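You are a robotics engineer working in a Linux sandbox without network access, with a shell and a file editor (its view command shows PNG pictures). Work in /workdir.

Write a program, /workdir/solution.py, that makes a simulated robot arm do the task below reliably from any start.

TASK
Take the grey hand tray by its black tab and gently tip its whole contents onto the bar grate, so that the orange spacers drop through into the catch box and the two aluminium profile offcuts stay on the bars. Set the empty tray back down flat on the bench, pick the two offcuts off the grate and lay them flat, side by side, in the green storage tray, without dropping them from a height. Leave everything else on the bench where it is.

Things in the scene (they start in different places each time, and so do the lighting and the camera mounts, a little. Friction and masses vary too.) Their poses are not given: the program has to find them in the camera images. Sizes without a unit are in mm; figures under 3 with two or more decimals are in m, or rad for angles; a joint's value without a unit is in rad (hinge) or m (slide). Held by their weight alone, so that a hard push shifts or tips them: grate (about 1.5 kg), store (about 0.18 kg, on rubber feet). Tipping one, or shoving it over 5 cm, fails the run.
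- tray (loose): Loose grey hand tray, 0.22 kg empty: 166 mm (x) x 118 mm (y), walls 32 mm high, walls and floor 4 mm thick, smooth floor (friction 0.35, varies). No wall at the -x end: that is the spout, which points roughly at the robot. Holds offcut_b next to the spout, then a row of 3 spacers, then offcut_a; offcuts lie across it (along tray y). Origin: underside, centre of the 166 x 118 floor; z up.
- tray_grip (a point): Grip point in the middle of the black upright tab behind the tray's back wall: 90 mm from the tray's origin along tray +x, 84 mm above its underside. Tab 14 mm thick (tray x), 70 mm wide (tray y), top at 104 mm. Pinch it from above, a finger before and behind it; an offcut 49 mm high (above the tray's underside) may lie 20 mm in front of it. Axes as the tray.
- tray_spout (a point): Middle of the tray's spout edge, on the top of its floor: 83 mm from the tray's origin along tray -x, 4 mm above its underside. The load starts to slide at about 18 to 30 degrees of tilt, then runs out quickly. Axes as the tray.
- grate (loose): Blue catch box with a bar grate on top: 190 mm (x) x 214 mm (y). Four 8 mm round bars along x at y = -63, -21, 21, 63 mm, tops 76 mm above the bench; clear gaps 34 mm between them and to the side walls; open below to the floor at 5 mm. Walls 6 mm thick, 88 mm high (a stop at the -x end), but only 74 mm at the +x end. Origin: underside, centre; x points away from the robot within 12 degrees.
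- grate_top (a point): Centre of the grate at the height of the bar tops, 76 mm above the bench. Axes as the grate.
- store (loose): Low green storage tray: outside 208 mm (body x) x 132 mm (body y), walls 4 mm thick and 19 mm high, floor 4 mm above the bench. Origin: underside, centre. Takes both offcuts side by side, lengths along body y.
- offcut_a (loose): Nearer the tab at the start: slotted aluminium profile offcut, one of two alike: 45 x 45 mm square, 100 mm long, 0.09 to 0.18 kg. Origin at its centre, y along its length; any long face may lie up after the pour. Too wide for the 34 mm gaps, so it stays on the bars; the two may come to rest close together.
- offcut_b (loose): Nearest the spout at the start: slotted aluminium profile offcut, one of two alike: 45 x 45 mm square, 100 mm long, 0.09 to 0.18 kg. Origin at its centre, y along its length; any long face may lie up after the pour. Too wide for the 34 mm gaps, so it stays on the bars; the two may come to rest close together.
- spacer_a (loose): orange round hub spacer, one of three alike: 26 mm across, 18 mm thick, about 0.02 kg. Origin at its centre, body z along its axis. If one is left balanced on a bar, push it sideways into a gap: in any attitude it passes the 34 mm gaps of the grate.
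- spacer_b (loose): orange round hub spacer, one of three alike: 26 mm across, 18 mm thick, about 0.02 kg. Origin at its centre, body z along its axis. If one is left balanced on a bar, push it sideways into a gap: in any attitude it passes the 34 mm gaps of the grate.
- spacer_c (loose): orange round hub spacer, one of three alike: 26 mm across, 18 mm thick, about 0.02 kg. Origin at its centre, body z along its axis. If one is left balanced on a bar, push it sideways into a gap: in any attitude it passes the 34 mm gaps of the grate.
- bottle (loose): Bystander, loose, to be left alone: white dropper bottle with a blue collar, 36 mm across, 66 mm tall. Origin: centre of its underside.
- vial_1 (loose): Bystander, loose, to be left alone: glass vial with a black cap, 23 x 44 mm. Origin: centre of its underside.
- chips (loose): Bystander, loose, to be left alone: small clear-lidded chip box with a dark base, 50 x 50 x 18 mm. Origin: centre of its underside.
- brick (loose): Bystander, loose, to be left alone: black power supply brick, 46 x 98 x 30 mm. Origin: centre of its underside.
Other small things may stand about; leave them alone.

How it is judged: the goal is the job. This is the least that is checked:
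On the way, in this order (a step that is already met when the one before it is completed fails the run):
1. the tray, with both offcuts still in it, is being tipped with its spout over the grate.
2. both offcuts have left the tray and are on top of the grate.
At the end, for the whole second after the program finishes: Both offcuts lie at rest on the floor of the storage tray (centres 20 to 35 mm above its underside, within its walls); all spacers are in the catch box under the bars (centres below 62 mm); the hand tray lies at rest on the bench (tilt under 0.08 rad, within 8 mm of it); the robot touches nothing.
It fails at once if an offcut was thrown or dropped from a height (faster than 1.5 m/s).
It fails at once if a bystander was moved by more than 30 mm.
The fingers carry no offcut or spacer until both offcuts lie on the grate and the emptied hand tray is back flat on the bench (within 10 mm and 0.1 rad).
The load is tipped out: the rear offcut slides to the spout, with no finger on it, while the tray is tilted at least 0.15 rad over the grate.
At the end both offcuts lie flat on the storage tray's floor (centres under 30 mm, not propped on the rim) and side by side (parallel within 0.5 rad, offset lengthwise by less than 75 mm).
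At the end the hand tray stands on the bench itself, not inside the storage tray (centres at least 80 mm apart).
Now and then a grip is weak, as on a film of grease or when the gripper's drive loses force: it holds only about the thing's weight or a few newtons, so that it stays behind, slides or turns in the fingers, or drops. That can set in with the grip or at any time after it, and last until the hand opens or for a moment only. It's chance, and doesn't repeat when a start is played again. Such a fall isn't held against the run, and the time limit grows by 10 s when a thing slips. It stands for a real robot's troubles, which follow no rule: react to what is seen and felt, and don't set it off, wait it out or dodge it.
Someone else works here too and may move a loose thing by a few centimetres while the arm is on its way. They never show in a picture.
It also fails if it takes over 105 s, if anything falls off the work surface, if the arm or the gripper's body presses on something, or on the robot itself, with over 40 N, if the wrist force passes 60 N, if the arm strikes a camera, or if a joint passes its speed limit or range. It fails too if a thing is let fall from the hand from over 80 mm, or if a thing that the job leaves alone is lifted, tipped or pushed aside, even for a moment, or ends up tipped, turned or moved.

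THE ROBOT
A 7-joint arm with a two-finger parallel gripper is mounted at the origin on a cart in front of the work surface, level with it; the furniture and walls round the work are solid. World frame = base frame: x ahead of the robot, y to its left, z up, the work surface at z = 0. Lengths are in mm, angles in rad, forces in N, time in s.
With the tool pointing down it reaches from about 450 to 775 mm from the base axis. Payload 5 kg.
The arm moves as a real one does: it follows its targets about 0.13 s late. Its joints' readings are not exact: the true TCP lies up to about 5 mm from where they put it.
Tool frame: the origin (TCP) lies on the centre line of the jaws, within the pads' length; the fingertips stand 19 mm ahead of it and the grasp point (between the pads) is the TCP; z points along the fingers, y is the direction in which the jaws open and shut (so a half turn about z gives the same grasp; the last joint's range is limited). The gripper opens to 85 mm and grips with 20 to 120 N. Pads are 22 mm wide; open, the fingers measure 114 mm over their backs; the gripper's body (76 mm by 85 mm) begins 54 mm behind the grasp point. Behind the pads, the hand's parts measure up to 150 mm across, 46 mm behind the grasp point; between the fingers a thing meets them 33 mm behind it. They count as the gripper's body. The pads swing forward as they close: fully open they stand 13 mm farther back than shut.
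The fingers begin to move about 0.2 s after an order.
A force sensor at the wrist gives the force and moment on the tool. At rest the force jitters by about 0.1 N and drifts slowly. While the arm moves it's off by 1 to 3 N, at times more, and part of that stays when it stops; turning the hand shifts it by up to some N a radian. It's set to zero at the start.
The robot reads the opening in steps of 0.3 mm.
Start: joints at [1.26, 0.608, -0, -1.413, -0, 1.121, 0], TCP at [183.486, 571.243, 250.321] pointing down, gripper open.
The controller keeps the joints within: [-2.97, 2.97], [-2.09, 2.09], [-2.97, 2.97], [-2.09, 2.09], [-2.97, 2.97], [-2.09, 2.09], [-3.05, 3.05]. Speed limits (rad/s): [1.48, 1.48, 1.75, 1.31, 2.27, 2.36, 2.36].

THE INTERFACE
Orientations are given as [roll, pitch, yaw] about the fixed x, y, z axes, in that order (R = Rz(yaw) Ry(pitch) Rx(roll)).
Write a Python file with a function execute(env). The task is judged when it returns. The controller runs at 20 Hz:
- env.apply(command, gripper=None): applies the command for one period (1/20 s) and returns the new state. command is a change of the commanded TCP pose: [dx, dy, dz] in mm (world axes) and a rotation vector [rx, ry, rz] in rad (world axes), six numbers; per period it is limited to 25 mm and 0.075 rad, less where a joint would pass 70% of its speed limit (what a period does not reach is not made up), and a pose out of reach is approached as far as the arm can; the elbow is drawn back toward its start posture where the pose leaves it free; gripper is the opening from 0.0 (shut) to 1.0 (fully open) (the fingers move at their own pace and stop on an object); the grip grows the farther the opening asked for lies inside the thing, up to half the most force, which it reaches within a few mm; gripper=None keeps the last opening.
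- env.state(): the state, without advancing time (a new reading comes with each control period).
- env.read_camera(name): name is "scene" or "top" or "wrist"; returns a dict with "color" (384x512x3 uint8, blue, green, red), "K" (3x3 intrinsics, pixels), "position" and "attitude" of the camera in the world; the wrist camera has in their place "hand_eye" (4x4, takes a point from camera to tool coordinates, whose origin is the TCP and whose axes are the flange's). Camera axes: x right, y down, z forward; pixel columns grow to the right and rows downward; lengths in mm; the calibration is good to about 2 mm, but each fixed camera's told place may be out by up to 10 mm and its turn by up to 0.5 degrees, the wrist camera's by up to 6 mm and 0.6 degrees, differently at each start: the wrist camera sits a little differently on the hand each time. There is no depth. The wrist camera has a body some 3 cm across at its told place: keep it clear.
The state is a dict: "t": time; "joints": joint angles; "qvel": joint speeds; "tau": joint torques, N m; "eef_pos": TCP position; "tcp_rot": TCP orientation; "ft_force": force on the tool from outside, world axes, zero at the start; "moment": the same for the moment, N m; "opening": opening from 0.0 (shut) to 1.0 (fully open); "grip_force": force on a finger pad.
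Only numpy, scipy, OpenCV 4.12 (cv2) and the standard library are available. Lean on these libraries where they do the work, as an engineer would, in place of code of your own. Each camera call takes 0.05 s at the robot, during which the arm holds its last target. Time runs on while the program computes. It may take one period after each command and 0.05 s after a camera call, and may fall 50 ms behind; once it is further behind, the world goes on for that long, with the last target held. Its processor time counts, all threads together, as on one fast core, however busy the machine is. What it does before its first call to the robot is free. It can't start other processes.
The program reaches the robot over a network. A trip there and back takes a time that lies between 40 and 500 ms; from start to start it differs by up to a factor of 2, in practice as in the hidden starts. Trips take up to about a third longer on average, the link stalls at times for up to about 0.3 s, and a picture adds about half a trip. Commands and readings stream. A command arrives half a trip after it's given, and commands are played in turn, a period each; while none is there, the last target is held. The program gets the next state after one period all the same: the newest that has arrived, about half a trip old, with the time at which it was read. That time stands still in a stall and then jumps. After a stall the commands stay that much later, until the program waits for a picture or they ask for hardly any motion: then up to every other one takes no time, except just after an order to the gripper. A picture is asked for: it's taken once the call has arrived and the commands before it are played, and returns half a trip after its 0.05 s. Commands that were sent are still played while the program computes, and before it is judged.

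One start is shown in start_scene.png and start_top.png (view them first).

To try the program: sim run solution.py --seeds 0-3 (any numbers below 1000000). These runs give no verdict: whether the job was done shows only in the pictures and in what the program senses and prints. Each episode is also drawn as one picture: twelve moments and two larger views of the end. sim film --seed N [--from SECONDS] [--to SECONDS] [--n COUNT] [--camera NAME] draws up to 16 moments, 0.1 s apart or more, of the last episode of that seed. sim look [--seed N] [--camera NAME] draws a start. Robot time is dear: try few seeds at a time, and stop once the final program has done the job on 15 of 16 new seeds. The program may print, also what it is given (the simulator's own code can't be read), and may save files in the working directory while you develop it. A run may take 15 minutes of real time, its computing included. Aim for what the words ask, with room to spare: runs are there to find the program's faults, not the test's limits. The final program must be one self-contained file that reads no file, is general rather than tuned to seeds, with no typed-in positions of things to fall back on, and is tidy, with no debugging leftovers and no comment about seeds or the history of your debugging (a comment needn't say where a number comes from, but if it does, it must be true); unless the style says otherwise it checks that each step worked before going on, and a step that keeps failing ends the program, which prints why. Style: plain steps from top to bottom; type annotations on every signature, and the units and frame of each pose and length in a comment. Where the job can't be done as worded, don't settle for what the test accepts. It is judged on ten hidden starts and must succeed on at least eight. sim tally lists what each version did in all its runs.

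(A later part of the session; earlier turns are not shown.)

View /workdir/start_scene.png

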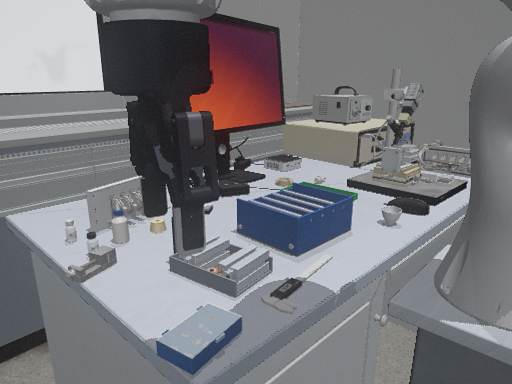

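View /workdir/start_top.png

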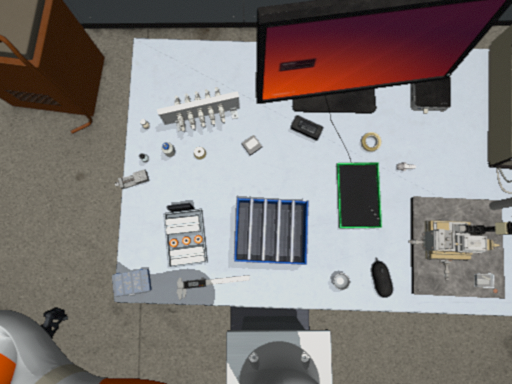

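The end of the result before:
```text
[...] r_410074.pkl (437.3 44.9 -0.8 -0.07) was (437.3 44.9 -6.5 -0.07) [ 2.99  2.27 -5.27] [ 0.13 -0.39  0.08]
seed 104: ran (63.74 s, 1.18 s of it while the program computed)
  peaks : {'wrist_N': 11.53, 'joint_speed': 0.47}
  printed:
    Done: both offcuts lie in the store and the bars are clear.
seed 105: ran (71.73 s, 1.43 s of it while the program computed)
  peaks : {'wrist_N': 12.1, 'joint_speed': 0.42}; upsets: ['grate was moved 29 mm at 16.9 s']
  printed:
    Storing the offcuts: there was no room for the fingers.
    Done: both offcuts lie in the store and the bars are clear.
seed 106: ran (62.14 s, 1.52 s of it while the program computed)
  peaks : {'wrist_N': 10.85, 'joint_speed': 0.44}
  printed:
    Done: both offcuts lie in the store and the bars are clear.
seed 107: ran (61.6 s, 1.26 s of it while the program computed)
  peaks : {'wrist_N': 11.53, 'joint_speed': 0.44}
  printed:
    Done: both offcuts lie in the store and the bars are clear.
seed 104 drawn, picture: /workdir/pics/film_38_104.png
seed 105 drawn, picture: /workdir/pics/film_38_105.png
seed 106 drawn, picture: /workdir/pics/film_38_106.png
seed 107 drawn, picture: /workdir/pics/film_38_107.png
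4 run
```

```bash
cd /workdir; cat > dev/ends.py <<'E'
import sys,glob,cv2,numpy as np,os
rows=[]
for s in sys.argv[1:]:
    f=max(glob.glob(f'/workdir/pics/film_*_{s}.png'),key=os.path.getmtime); im=cv2.imread(f)[675:]
    im=np.hstack([im[:,100:520],cv2.resize(im[120:400,760:1090],(530,450))]); cv2.putText(im,s,(5,30),0,1,(0,0,255),2); rows.append(im)
while len(rows)%2: rows.append(rows[0]*0)
cv2.imwrite('/workdir/dev/o.png',np.vstack([np.hstack(rows[i:i+2]) for i in range(0,len(rows),2)]))
E
python3 dev/ends.py 104 105 106 107; sim film --seed 105 --from 15 --to 30 --n 16 --camera scene
```

View /workdir/dev/o.png

View /workdir/pics/part_7_105.png

```text
picture: /workdir/pics/part_7_105.png
```

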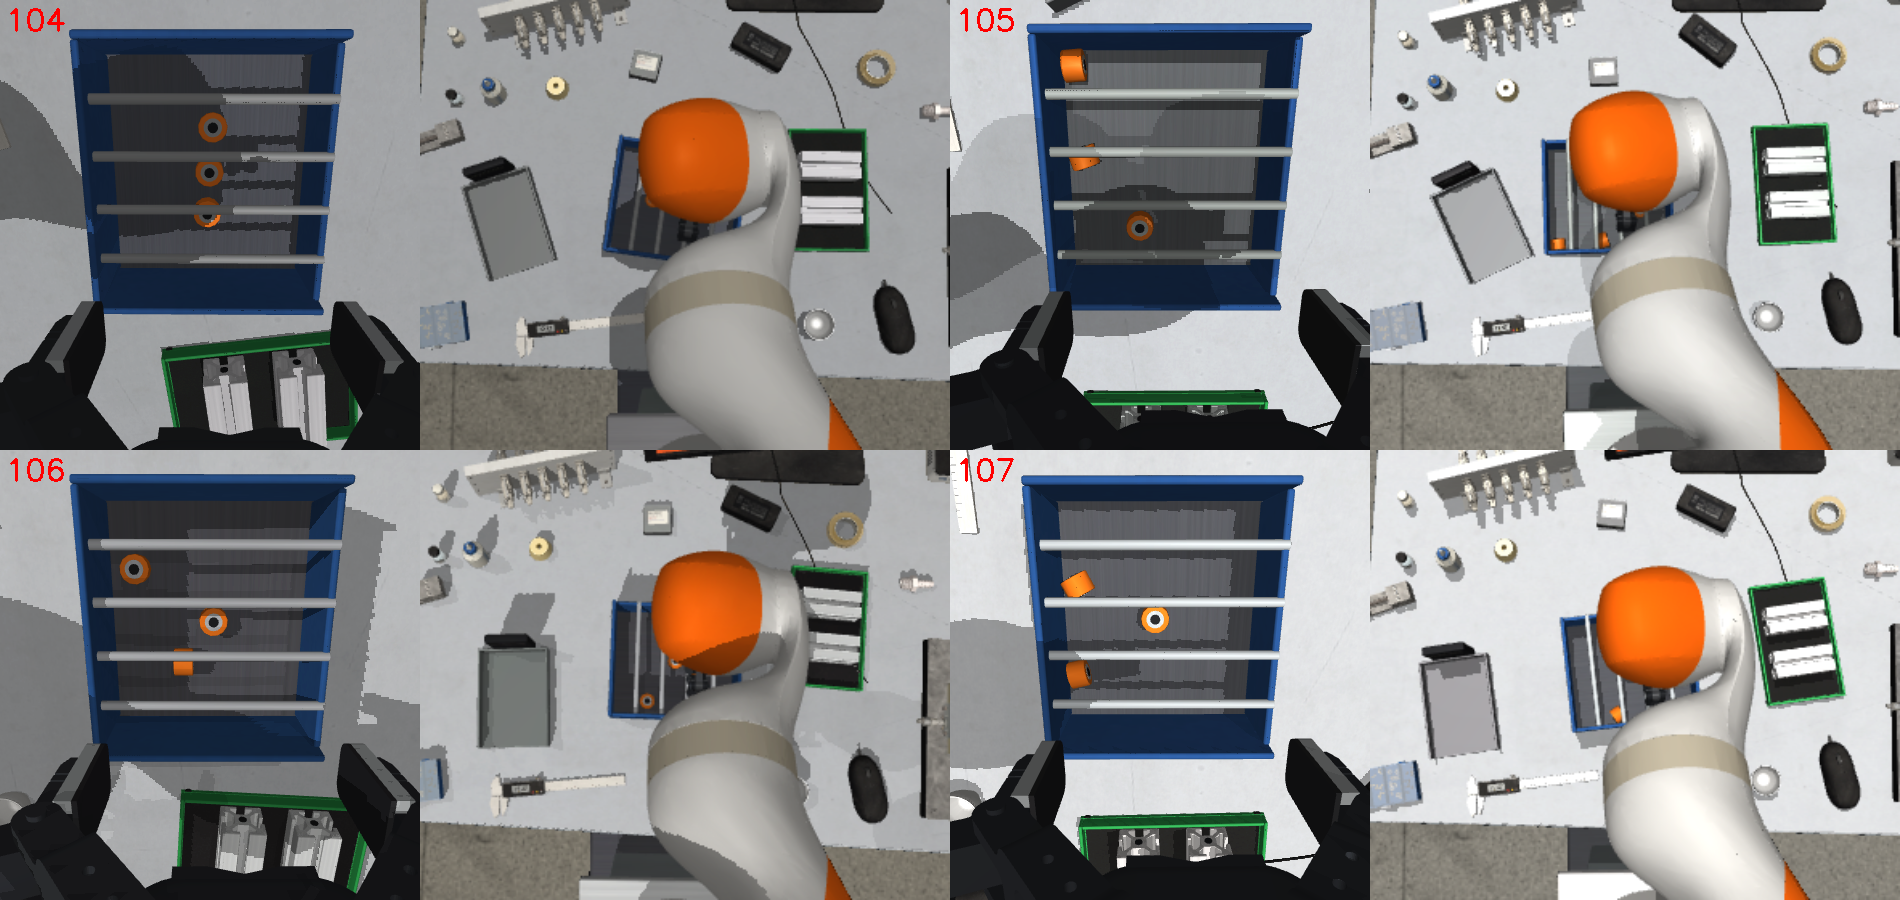

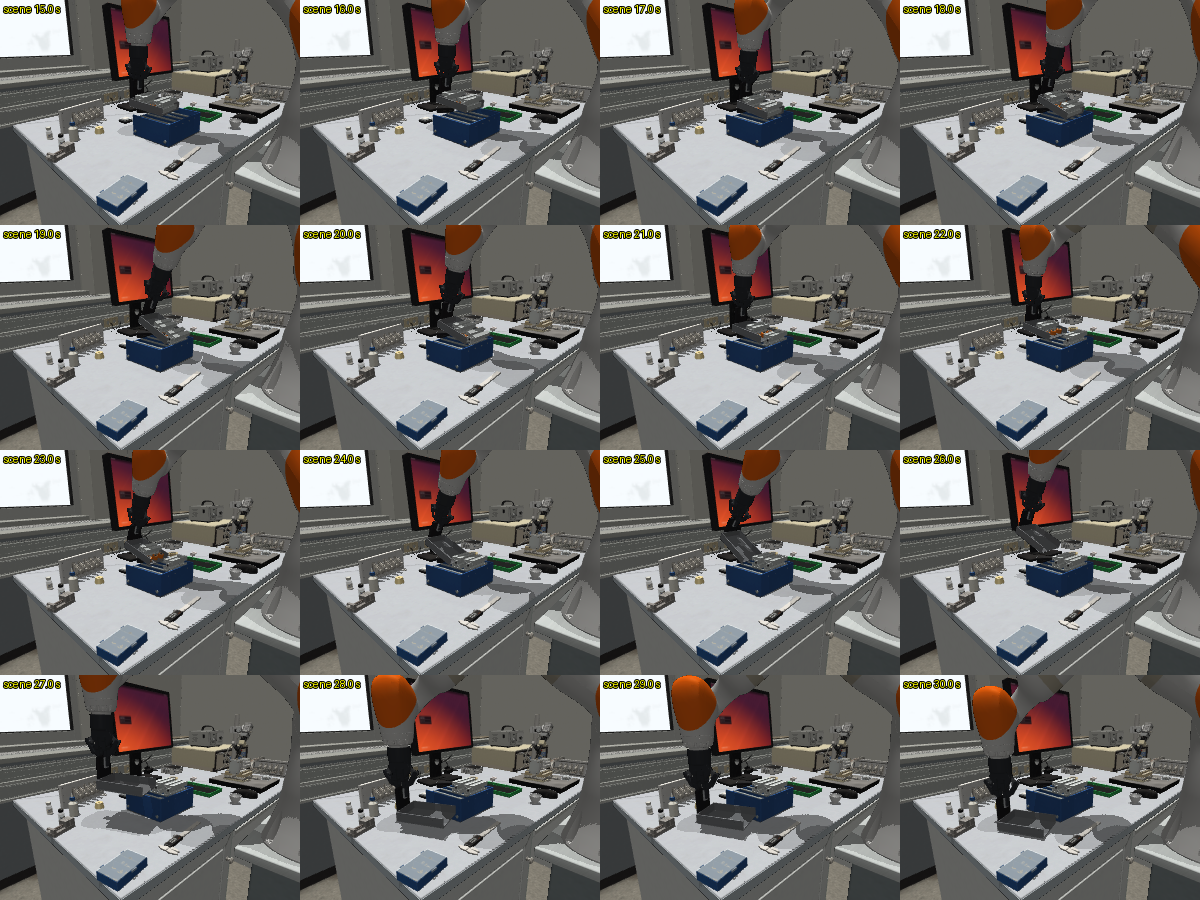

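```bash
cd /workdir; sim run solution.py --seeds 108-111 | grep -v drawn | sed 's/(forces smoothed over 0.04 s; joint_speed as a share of its limit)//'; python3 dev/ends.py 108 109 110 111
```

View /workdir/dev/o.png

```text
seed 108: ran (73.17 s, 1.39 s of it while the program computed)
  peaks : {'wrist_N': 11.87, 'joint_speed': 0.42}; upsets: ['grate was moved 27 mm at 2.8 s']
  printed:
    Emptying the tray: the tray did not come up firmly.
    Done: both offcuts lie in the store and the bars are clear.
seed 109: ran (66.23 s, 1.57 s of it while the program computed)
  peaks : {'wrist_N': 11.37, 'joint_speed': 0.49}
  printed:
    Done: both offcuts lie in the store and the bars are clear.
seed 110: ran (64.0 s, 1.32 s of it while the program computed)
  peaks : {'wrist_N': 11.8, 'joint_speed': 0.47}
  printed:
    Done: both offcuts lie in the store and the bars are clear.
seed 111: ran (66.28 s, 1.59 s of it while the program computed)
  peaks : {'wrist_N': 12.29, 'joint_speed': 0.44}
  printed:
    Done: both offcuts lie in the store and the bars are clear.
4 run
```

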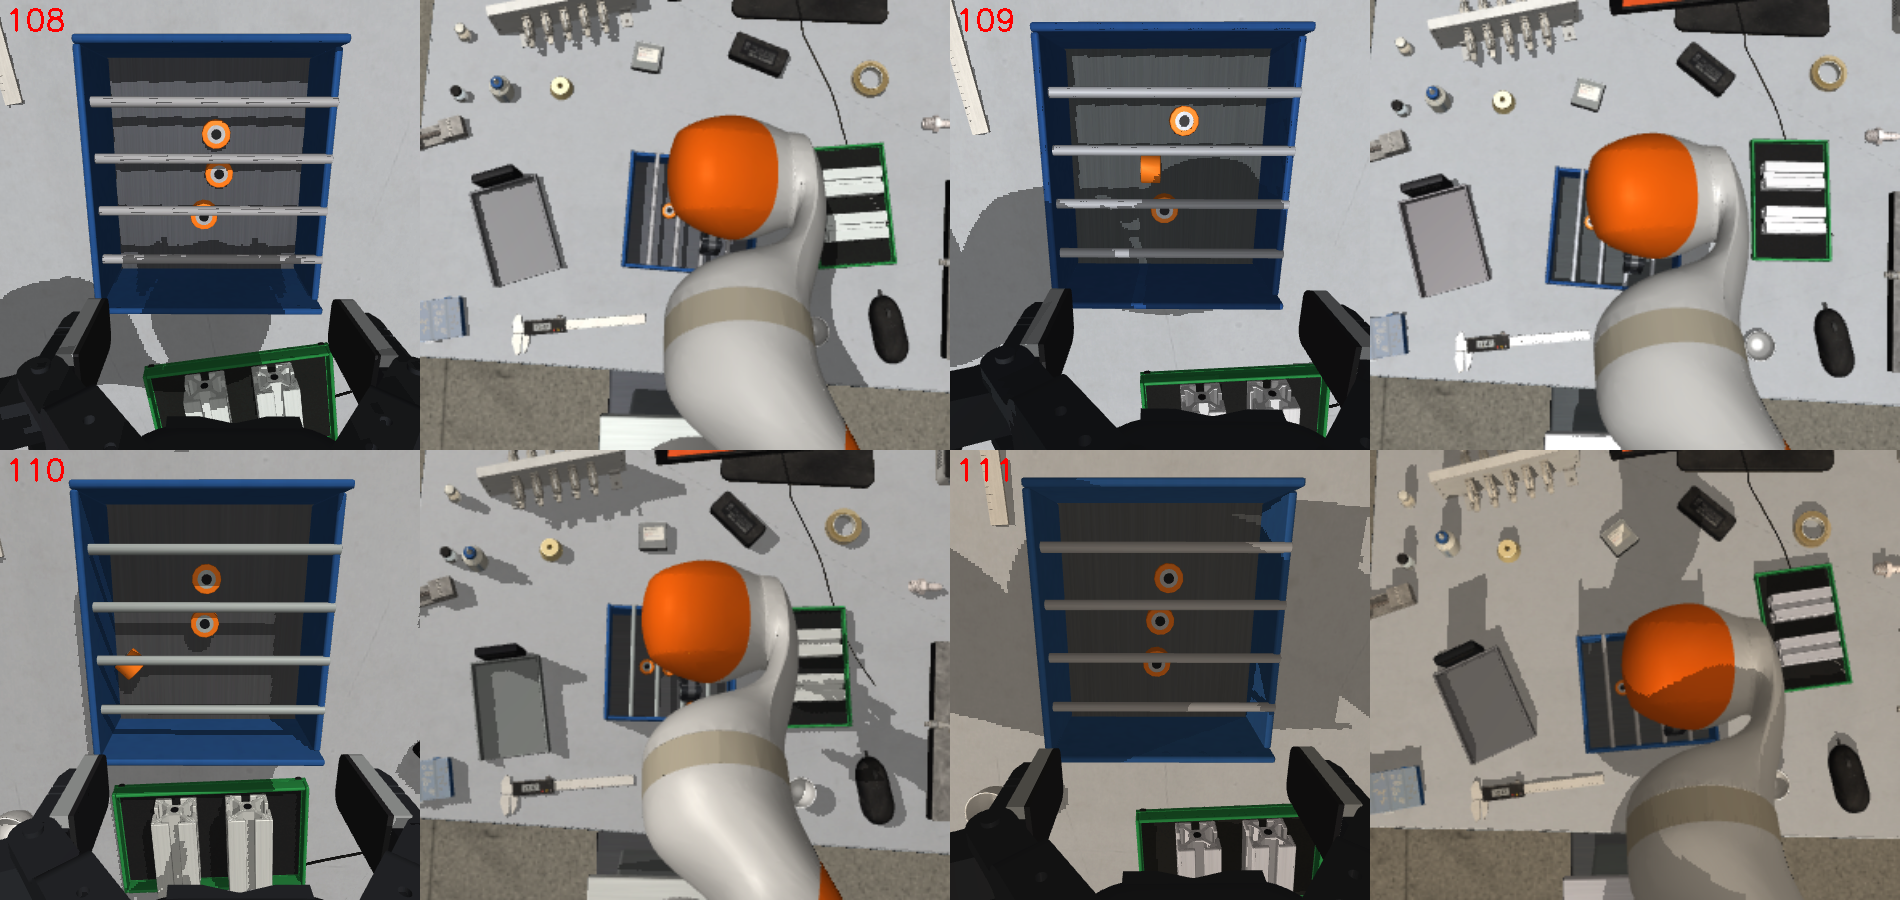

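```bash
cd /workdir; sim run solution.py --seeds 112-115 | grep -v drawn | sed 's/(forces smoothed over 0.04 s; joint_speed as a share of its limit)//'; python3 dev/ends.py 112 113 114 115
```

View /workdir/dev/o.png

```text
seed 112: ran (82.09 s, 1.88 s of it while the program computed)
  peaks : {'wrist_N': 11.84, 'joint_speed': 0.43}
  printed:
    Storing the offcuts: the thing slipped out of the fingers.
    Storing the offcuts: the thing slipped out of the fingers.
    Done: both offcuts lie in the store and the bars are clear.
seed 113: ran (62.5 s, 1.39 s of it while the program computed)
  peaks : {'wrist_N': 11.05, 'joint_speed': 0.46}
  printed:
    Done: both offcuts lie in the store and the bars are clear.
seed 114: ran (61.48 s, 1.52 s of it while the program computed)
  peaks : {'wrist_N': 11.35, 'joint_speed': 0.49}
  printed:
    Done: both offcuts lie in the store and the bars are clear.
seed 115: ran (61.72 s, 1.45 s of it while the program computed)
  peaks : {'wrist_N': 11.73, 'joint_speed': 0.43}
  printed:
    Done: both offcuts lie in the store and the bars are clear.
4 run
```

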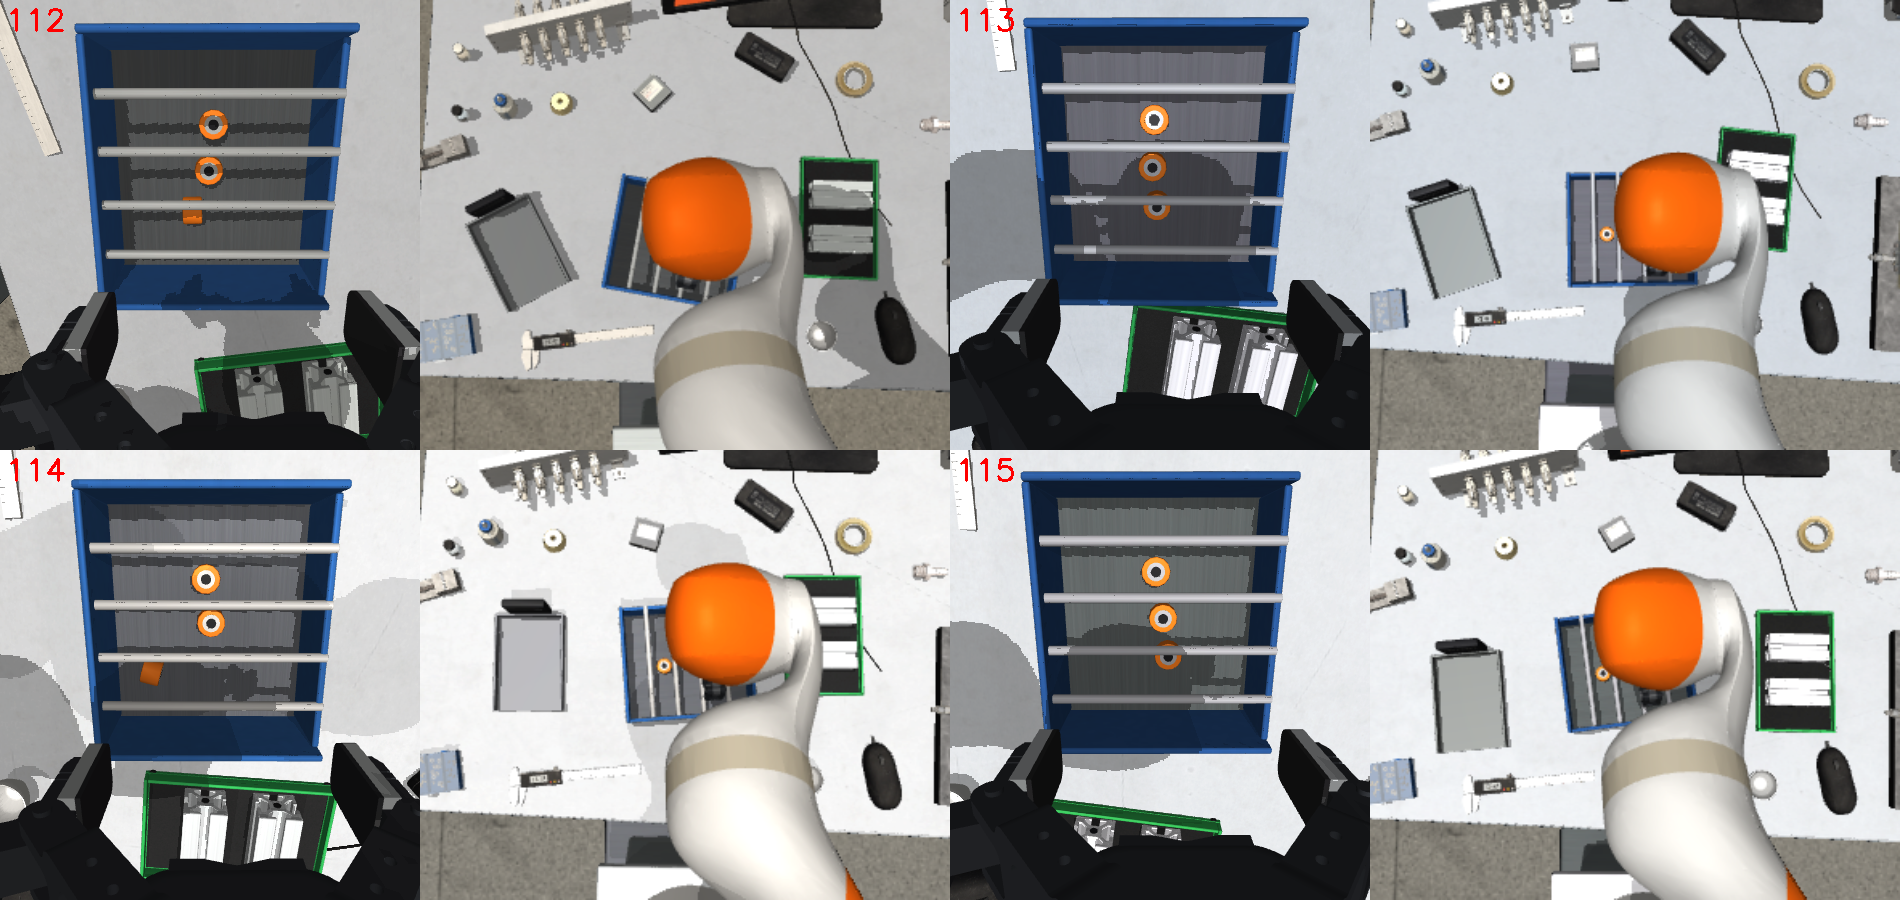

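```bash
cd /workdir; sim run solution.py --seeds 116-119 | grep -v drawn | sed 's/(forces smoothed over 0.04 s; joint_speed as a share of its limit)//'; python3 dev/ends.py 116 117 118 119; sim film --seed 112 --from 36 --to 76 --n 16 --camera wrist; sim tally | tail -5
```

View /workdir/dev/o.png

View /workdir/pics/part_8_112.png

```text
seed 116: ran (63.1 s, 1.8 s of it while the program computed)
  peaks : {'wrist_N': 17.67, 'joint_speed': 0.41}
  printed:
    Done: both offcuts lie in the store and the bars are clear.
seed 117: ran (62.08 s, 1.7 s of it while the program computed)
  peaks : {'wrist_N': 10.26, 'joint_speed': 0.44}; upsets: ['grate was moved 29 mm at 2.5 s']
  printed:
    Done: both offcuts lie in the store and the bars are clear.
seed 118: ran (69.32 s, 1.49 s of it while the program computed)
  peaks : {'wrist_N': 10.72, 'joint_speed': 0.44}; upsets: ['grate was moved 15 mm at 4.2 s']
  printed:
    calibrate_wrist_camera: the three views of the grate disagree.
    Done: both offcuts lie in the store and the bars are clear.
seed 119: ran (83.38 s, 1.64 s of it while the program computed)
  peaks : {'wrist_N': 33.48, 'joint_speed': 0.42}; upsets: ['grate was moved 27 mm at 27.8 s']
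  printed:
    Emptying the tray: the tray did not come up firmly.
    Storing the offcuts: the thing slipped out of the fingers.
    Done: both offcuts lie in the store and the bars are clear.
4 run
picture: /workdir/pics/part_8_112.png
version 12, dev/sc3.py: 1 runs, on seeds 3; peak wrist force 7 N, highest fall 2 mm, largest shift of a thing to be left alone 0 mm
version 13, dev/sc4.py: 3 runs, on seeds 3; peak wrist force 12 N, highest fall 55 mm, largest shift of a thing to be left alone 0 mm
version 14, solution.py: 4 runs, on seeds 100-103; peak wrist force 60 N, highest fall 52 mm, largest shift of a thing to be left alone 0 mm
version 15, dev/sc5.py: 1 runs, on seeds 102; peak wrist force 10 N, highest fall 56 mm, largest shift of a thing to be left alone 0 mm
version 16, solution.py as it stands: 16 runs, on seeds 104-119; peak wrist force 34 N, highest fall 58 mm, largest shift of a thing to be left alone 0 mm
```

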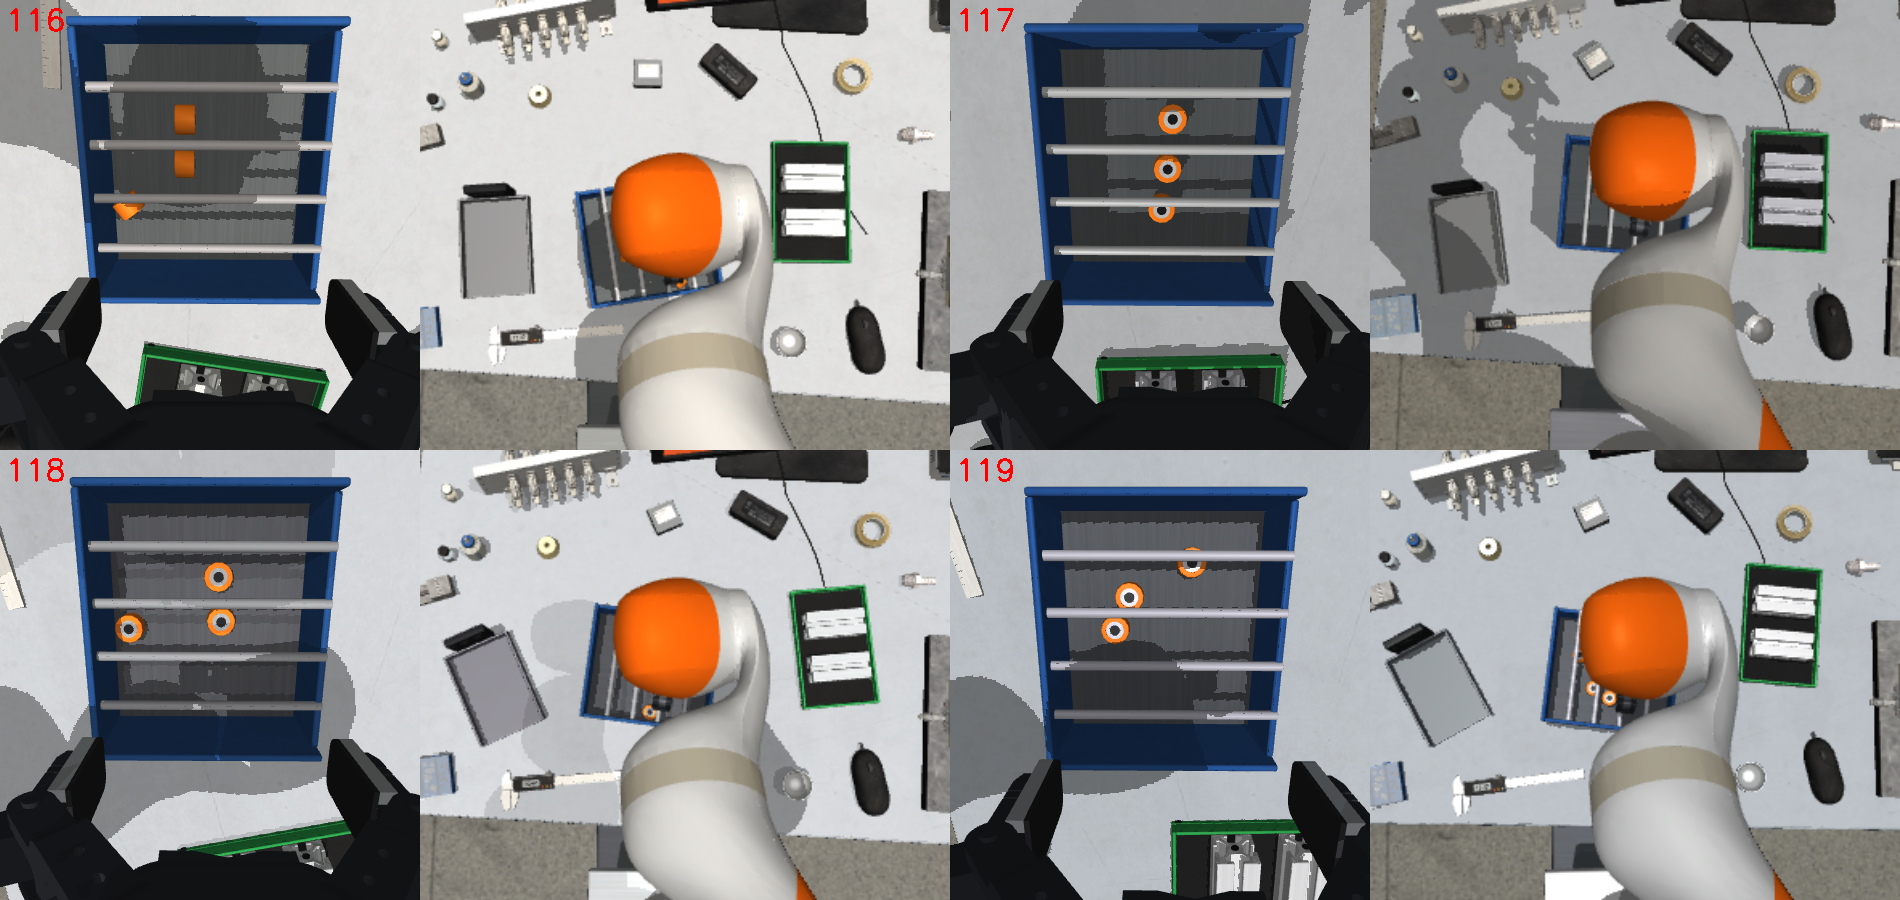

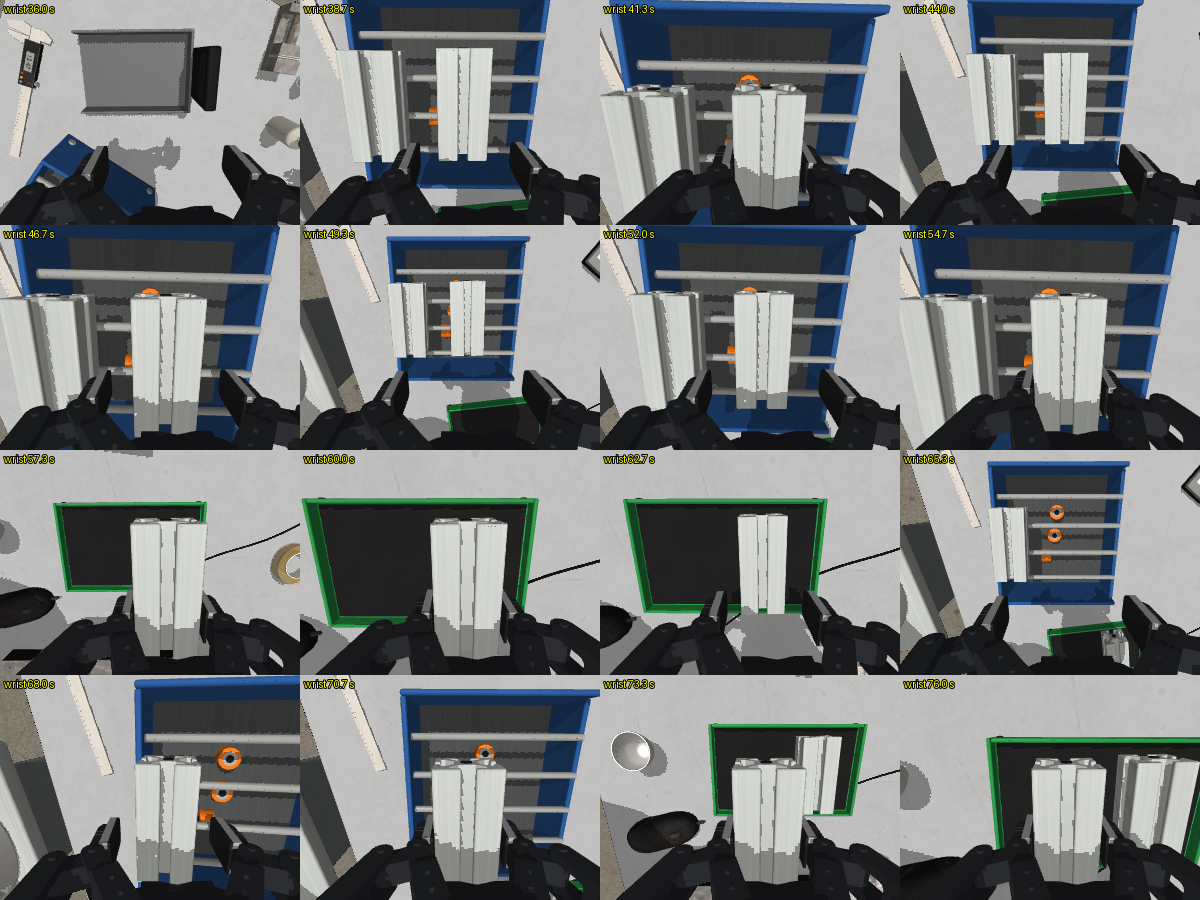

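```bash
cd /workdir; sim film --seed 119 --from 25 --to 75 --n 16 --camera wrist; sim film --seed 119 --from 26 --to 38 --n 16 --camera scene; grep -n -i "seed\|debug\|todo\|open(\|pickle" solution.py; sed -n '/^    def grasp/,/finding the grate/p' solution.py; sim tally | head -12 | tail -3
```

View /workdir/pics/part_9_119.png

View /workdir/pics/part_10_119.png

```text
picture: /workdir/pics/part_9_119.png
picture: /workdir/pics/part_10_119.png
    def grasp(self, width: float) -> None:
        """Shut the fingers on a thing `width` (mm) thick and check the hold."""
        opening, self.opening = self.opening, width + 4
        self.wait((opening - self.opening) / FINGER_SPEED + PERIOD)
        while self.opening > width - 2:  # slowly, so as not to snap shut
            self.opening -= 0.7
            self.wait(PERIOD)
        # No farther: if the thing slid out, the fingers would swing forward onto it.
        self.opening = width - 8
        self.wait(1.5, lambda: self.gap() < width - 6
                  or (self.gap() < width + 2 and self.state["grip_force"] > FIRM_GRIP))
        gap, force = self.gap(), self.state["grip_force"]
        if abs(gap - width) > 3 or force < FIRM_GRIP:
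            self.set_opening(opening)
            raise Setback(f"poor hold: {force:.0f} N at {gap:.0f} mm")
        self.held_width, self.at_rest = gap, True

    def ease_grip(self, force: float) -> None:
        """Open the fingers by the hair's breadth that lowers the grip to about `force` (N)."""
        before = self.state["grip_force"]
        if before > force + 3:
            self.opening = max(self.opening, self.gap() - 0.4) + (before - force) / GRIP_STIFFNESS
            self.wait(0.8, lambda: self.state["grip_force"] < before - 2)
            self.wait(0.1)

    def set_down(self, goal: Pose, opening: float) -> None:
        """Lower the held thing to the tool pose `goal` and open to `opening` (mm).

        The grip is eased first, so that a thing that hangs low in the fingers
        slides back up in them rather than being pressed into its support. If it
        slides out instead, the hand stays clear above it.
        """

        def gone() -> bool:
            return self.state["grip_force"] < 0.3

        self.move(at_height(goal, min(goal.translation[2] + 33, self.target.translation[2])), LADEN)
        for force in (25.0, EASED_GRIP, EASED_GRIP):
            self.ease_grip(force)
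        if not self.wait(0.1, gone):
            self.move(goal, 60, until=lambda: gone() or self.state["ft_force"][2] > 8)
            self.wait(0.1)
        self.set_opening(opening)


# ------------------------------------------------------------------ finding the grate and the store
version 13, dev/sc4.py: 3 runs, on seeds 3; peak wrist force 12 N, highest fall 55 mm, largest shift of a thing to be left alone 0 mm
version 14, solution.py: 4 runs, on seeds 100-103; peak wrist force 60 N, highest fall 52 mm, largest shift of a thing to be left alone 0 mm
version 15, dev/sc5.py: 1 runs, on seeds 102; peak wrist force 10 N, highest fall 56 mm, largest shift of a thing to be left alone 0 mm
```

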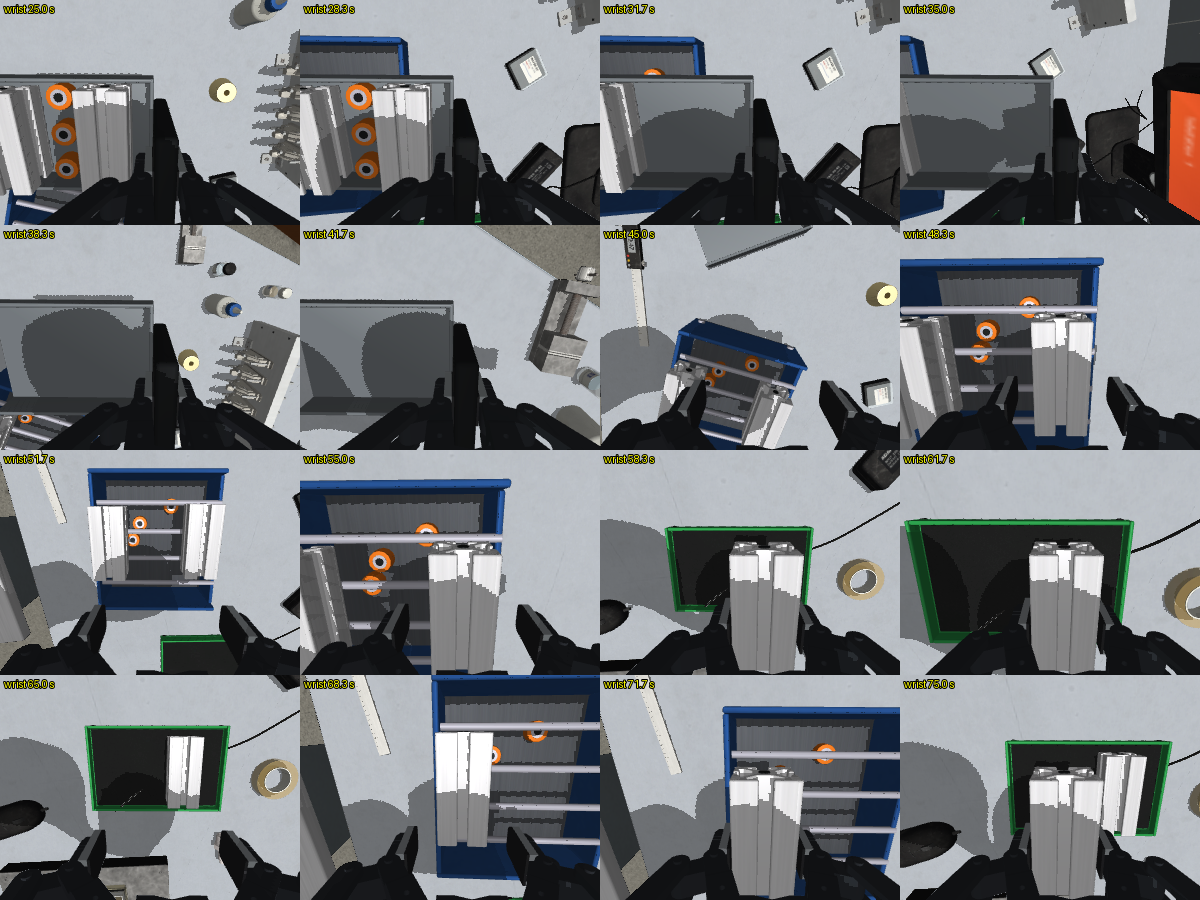

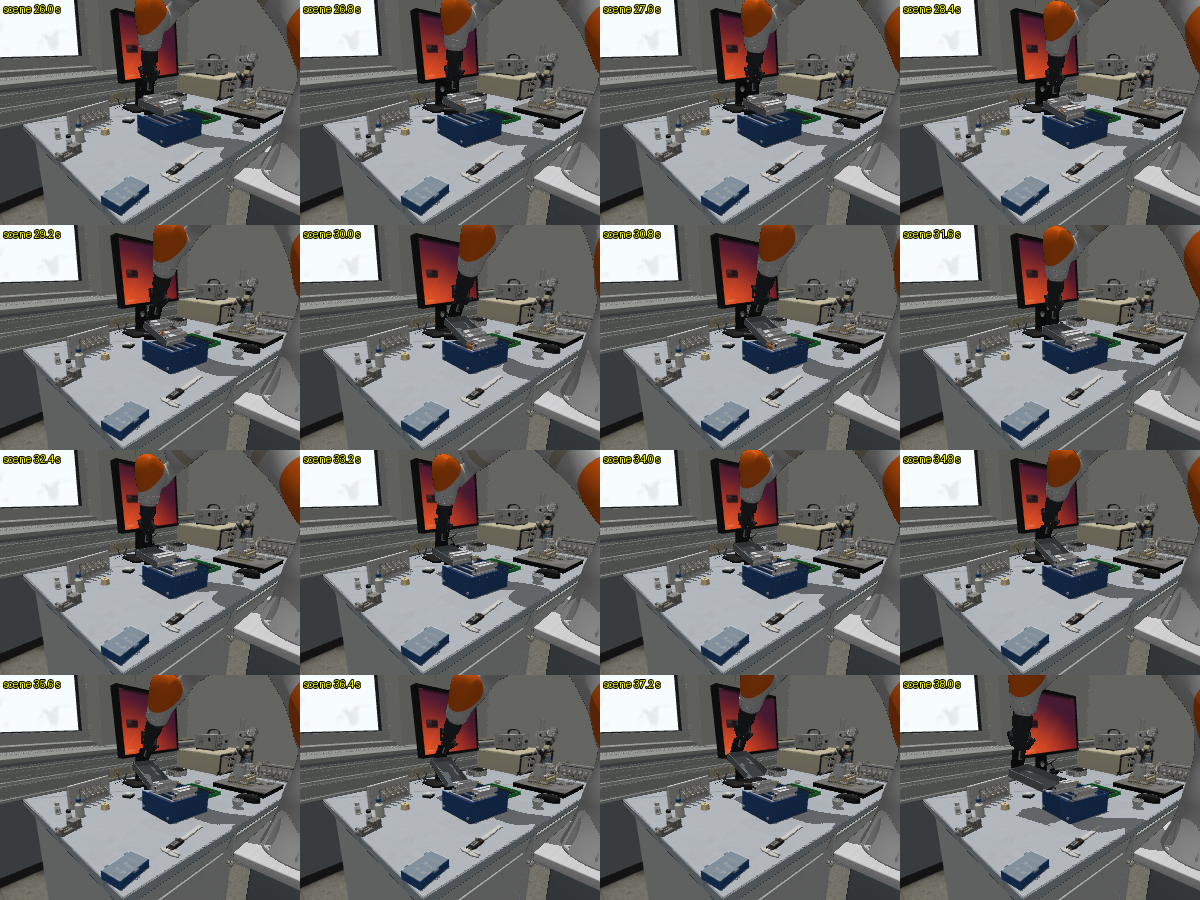

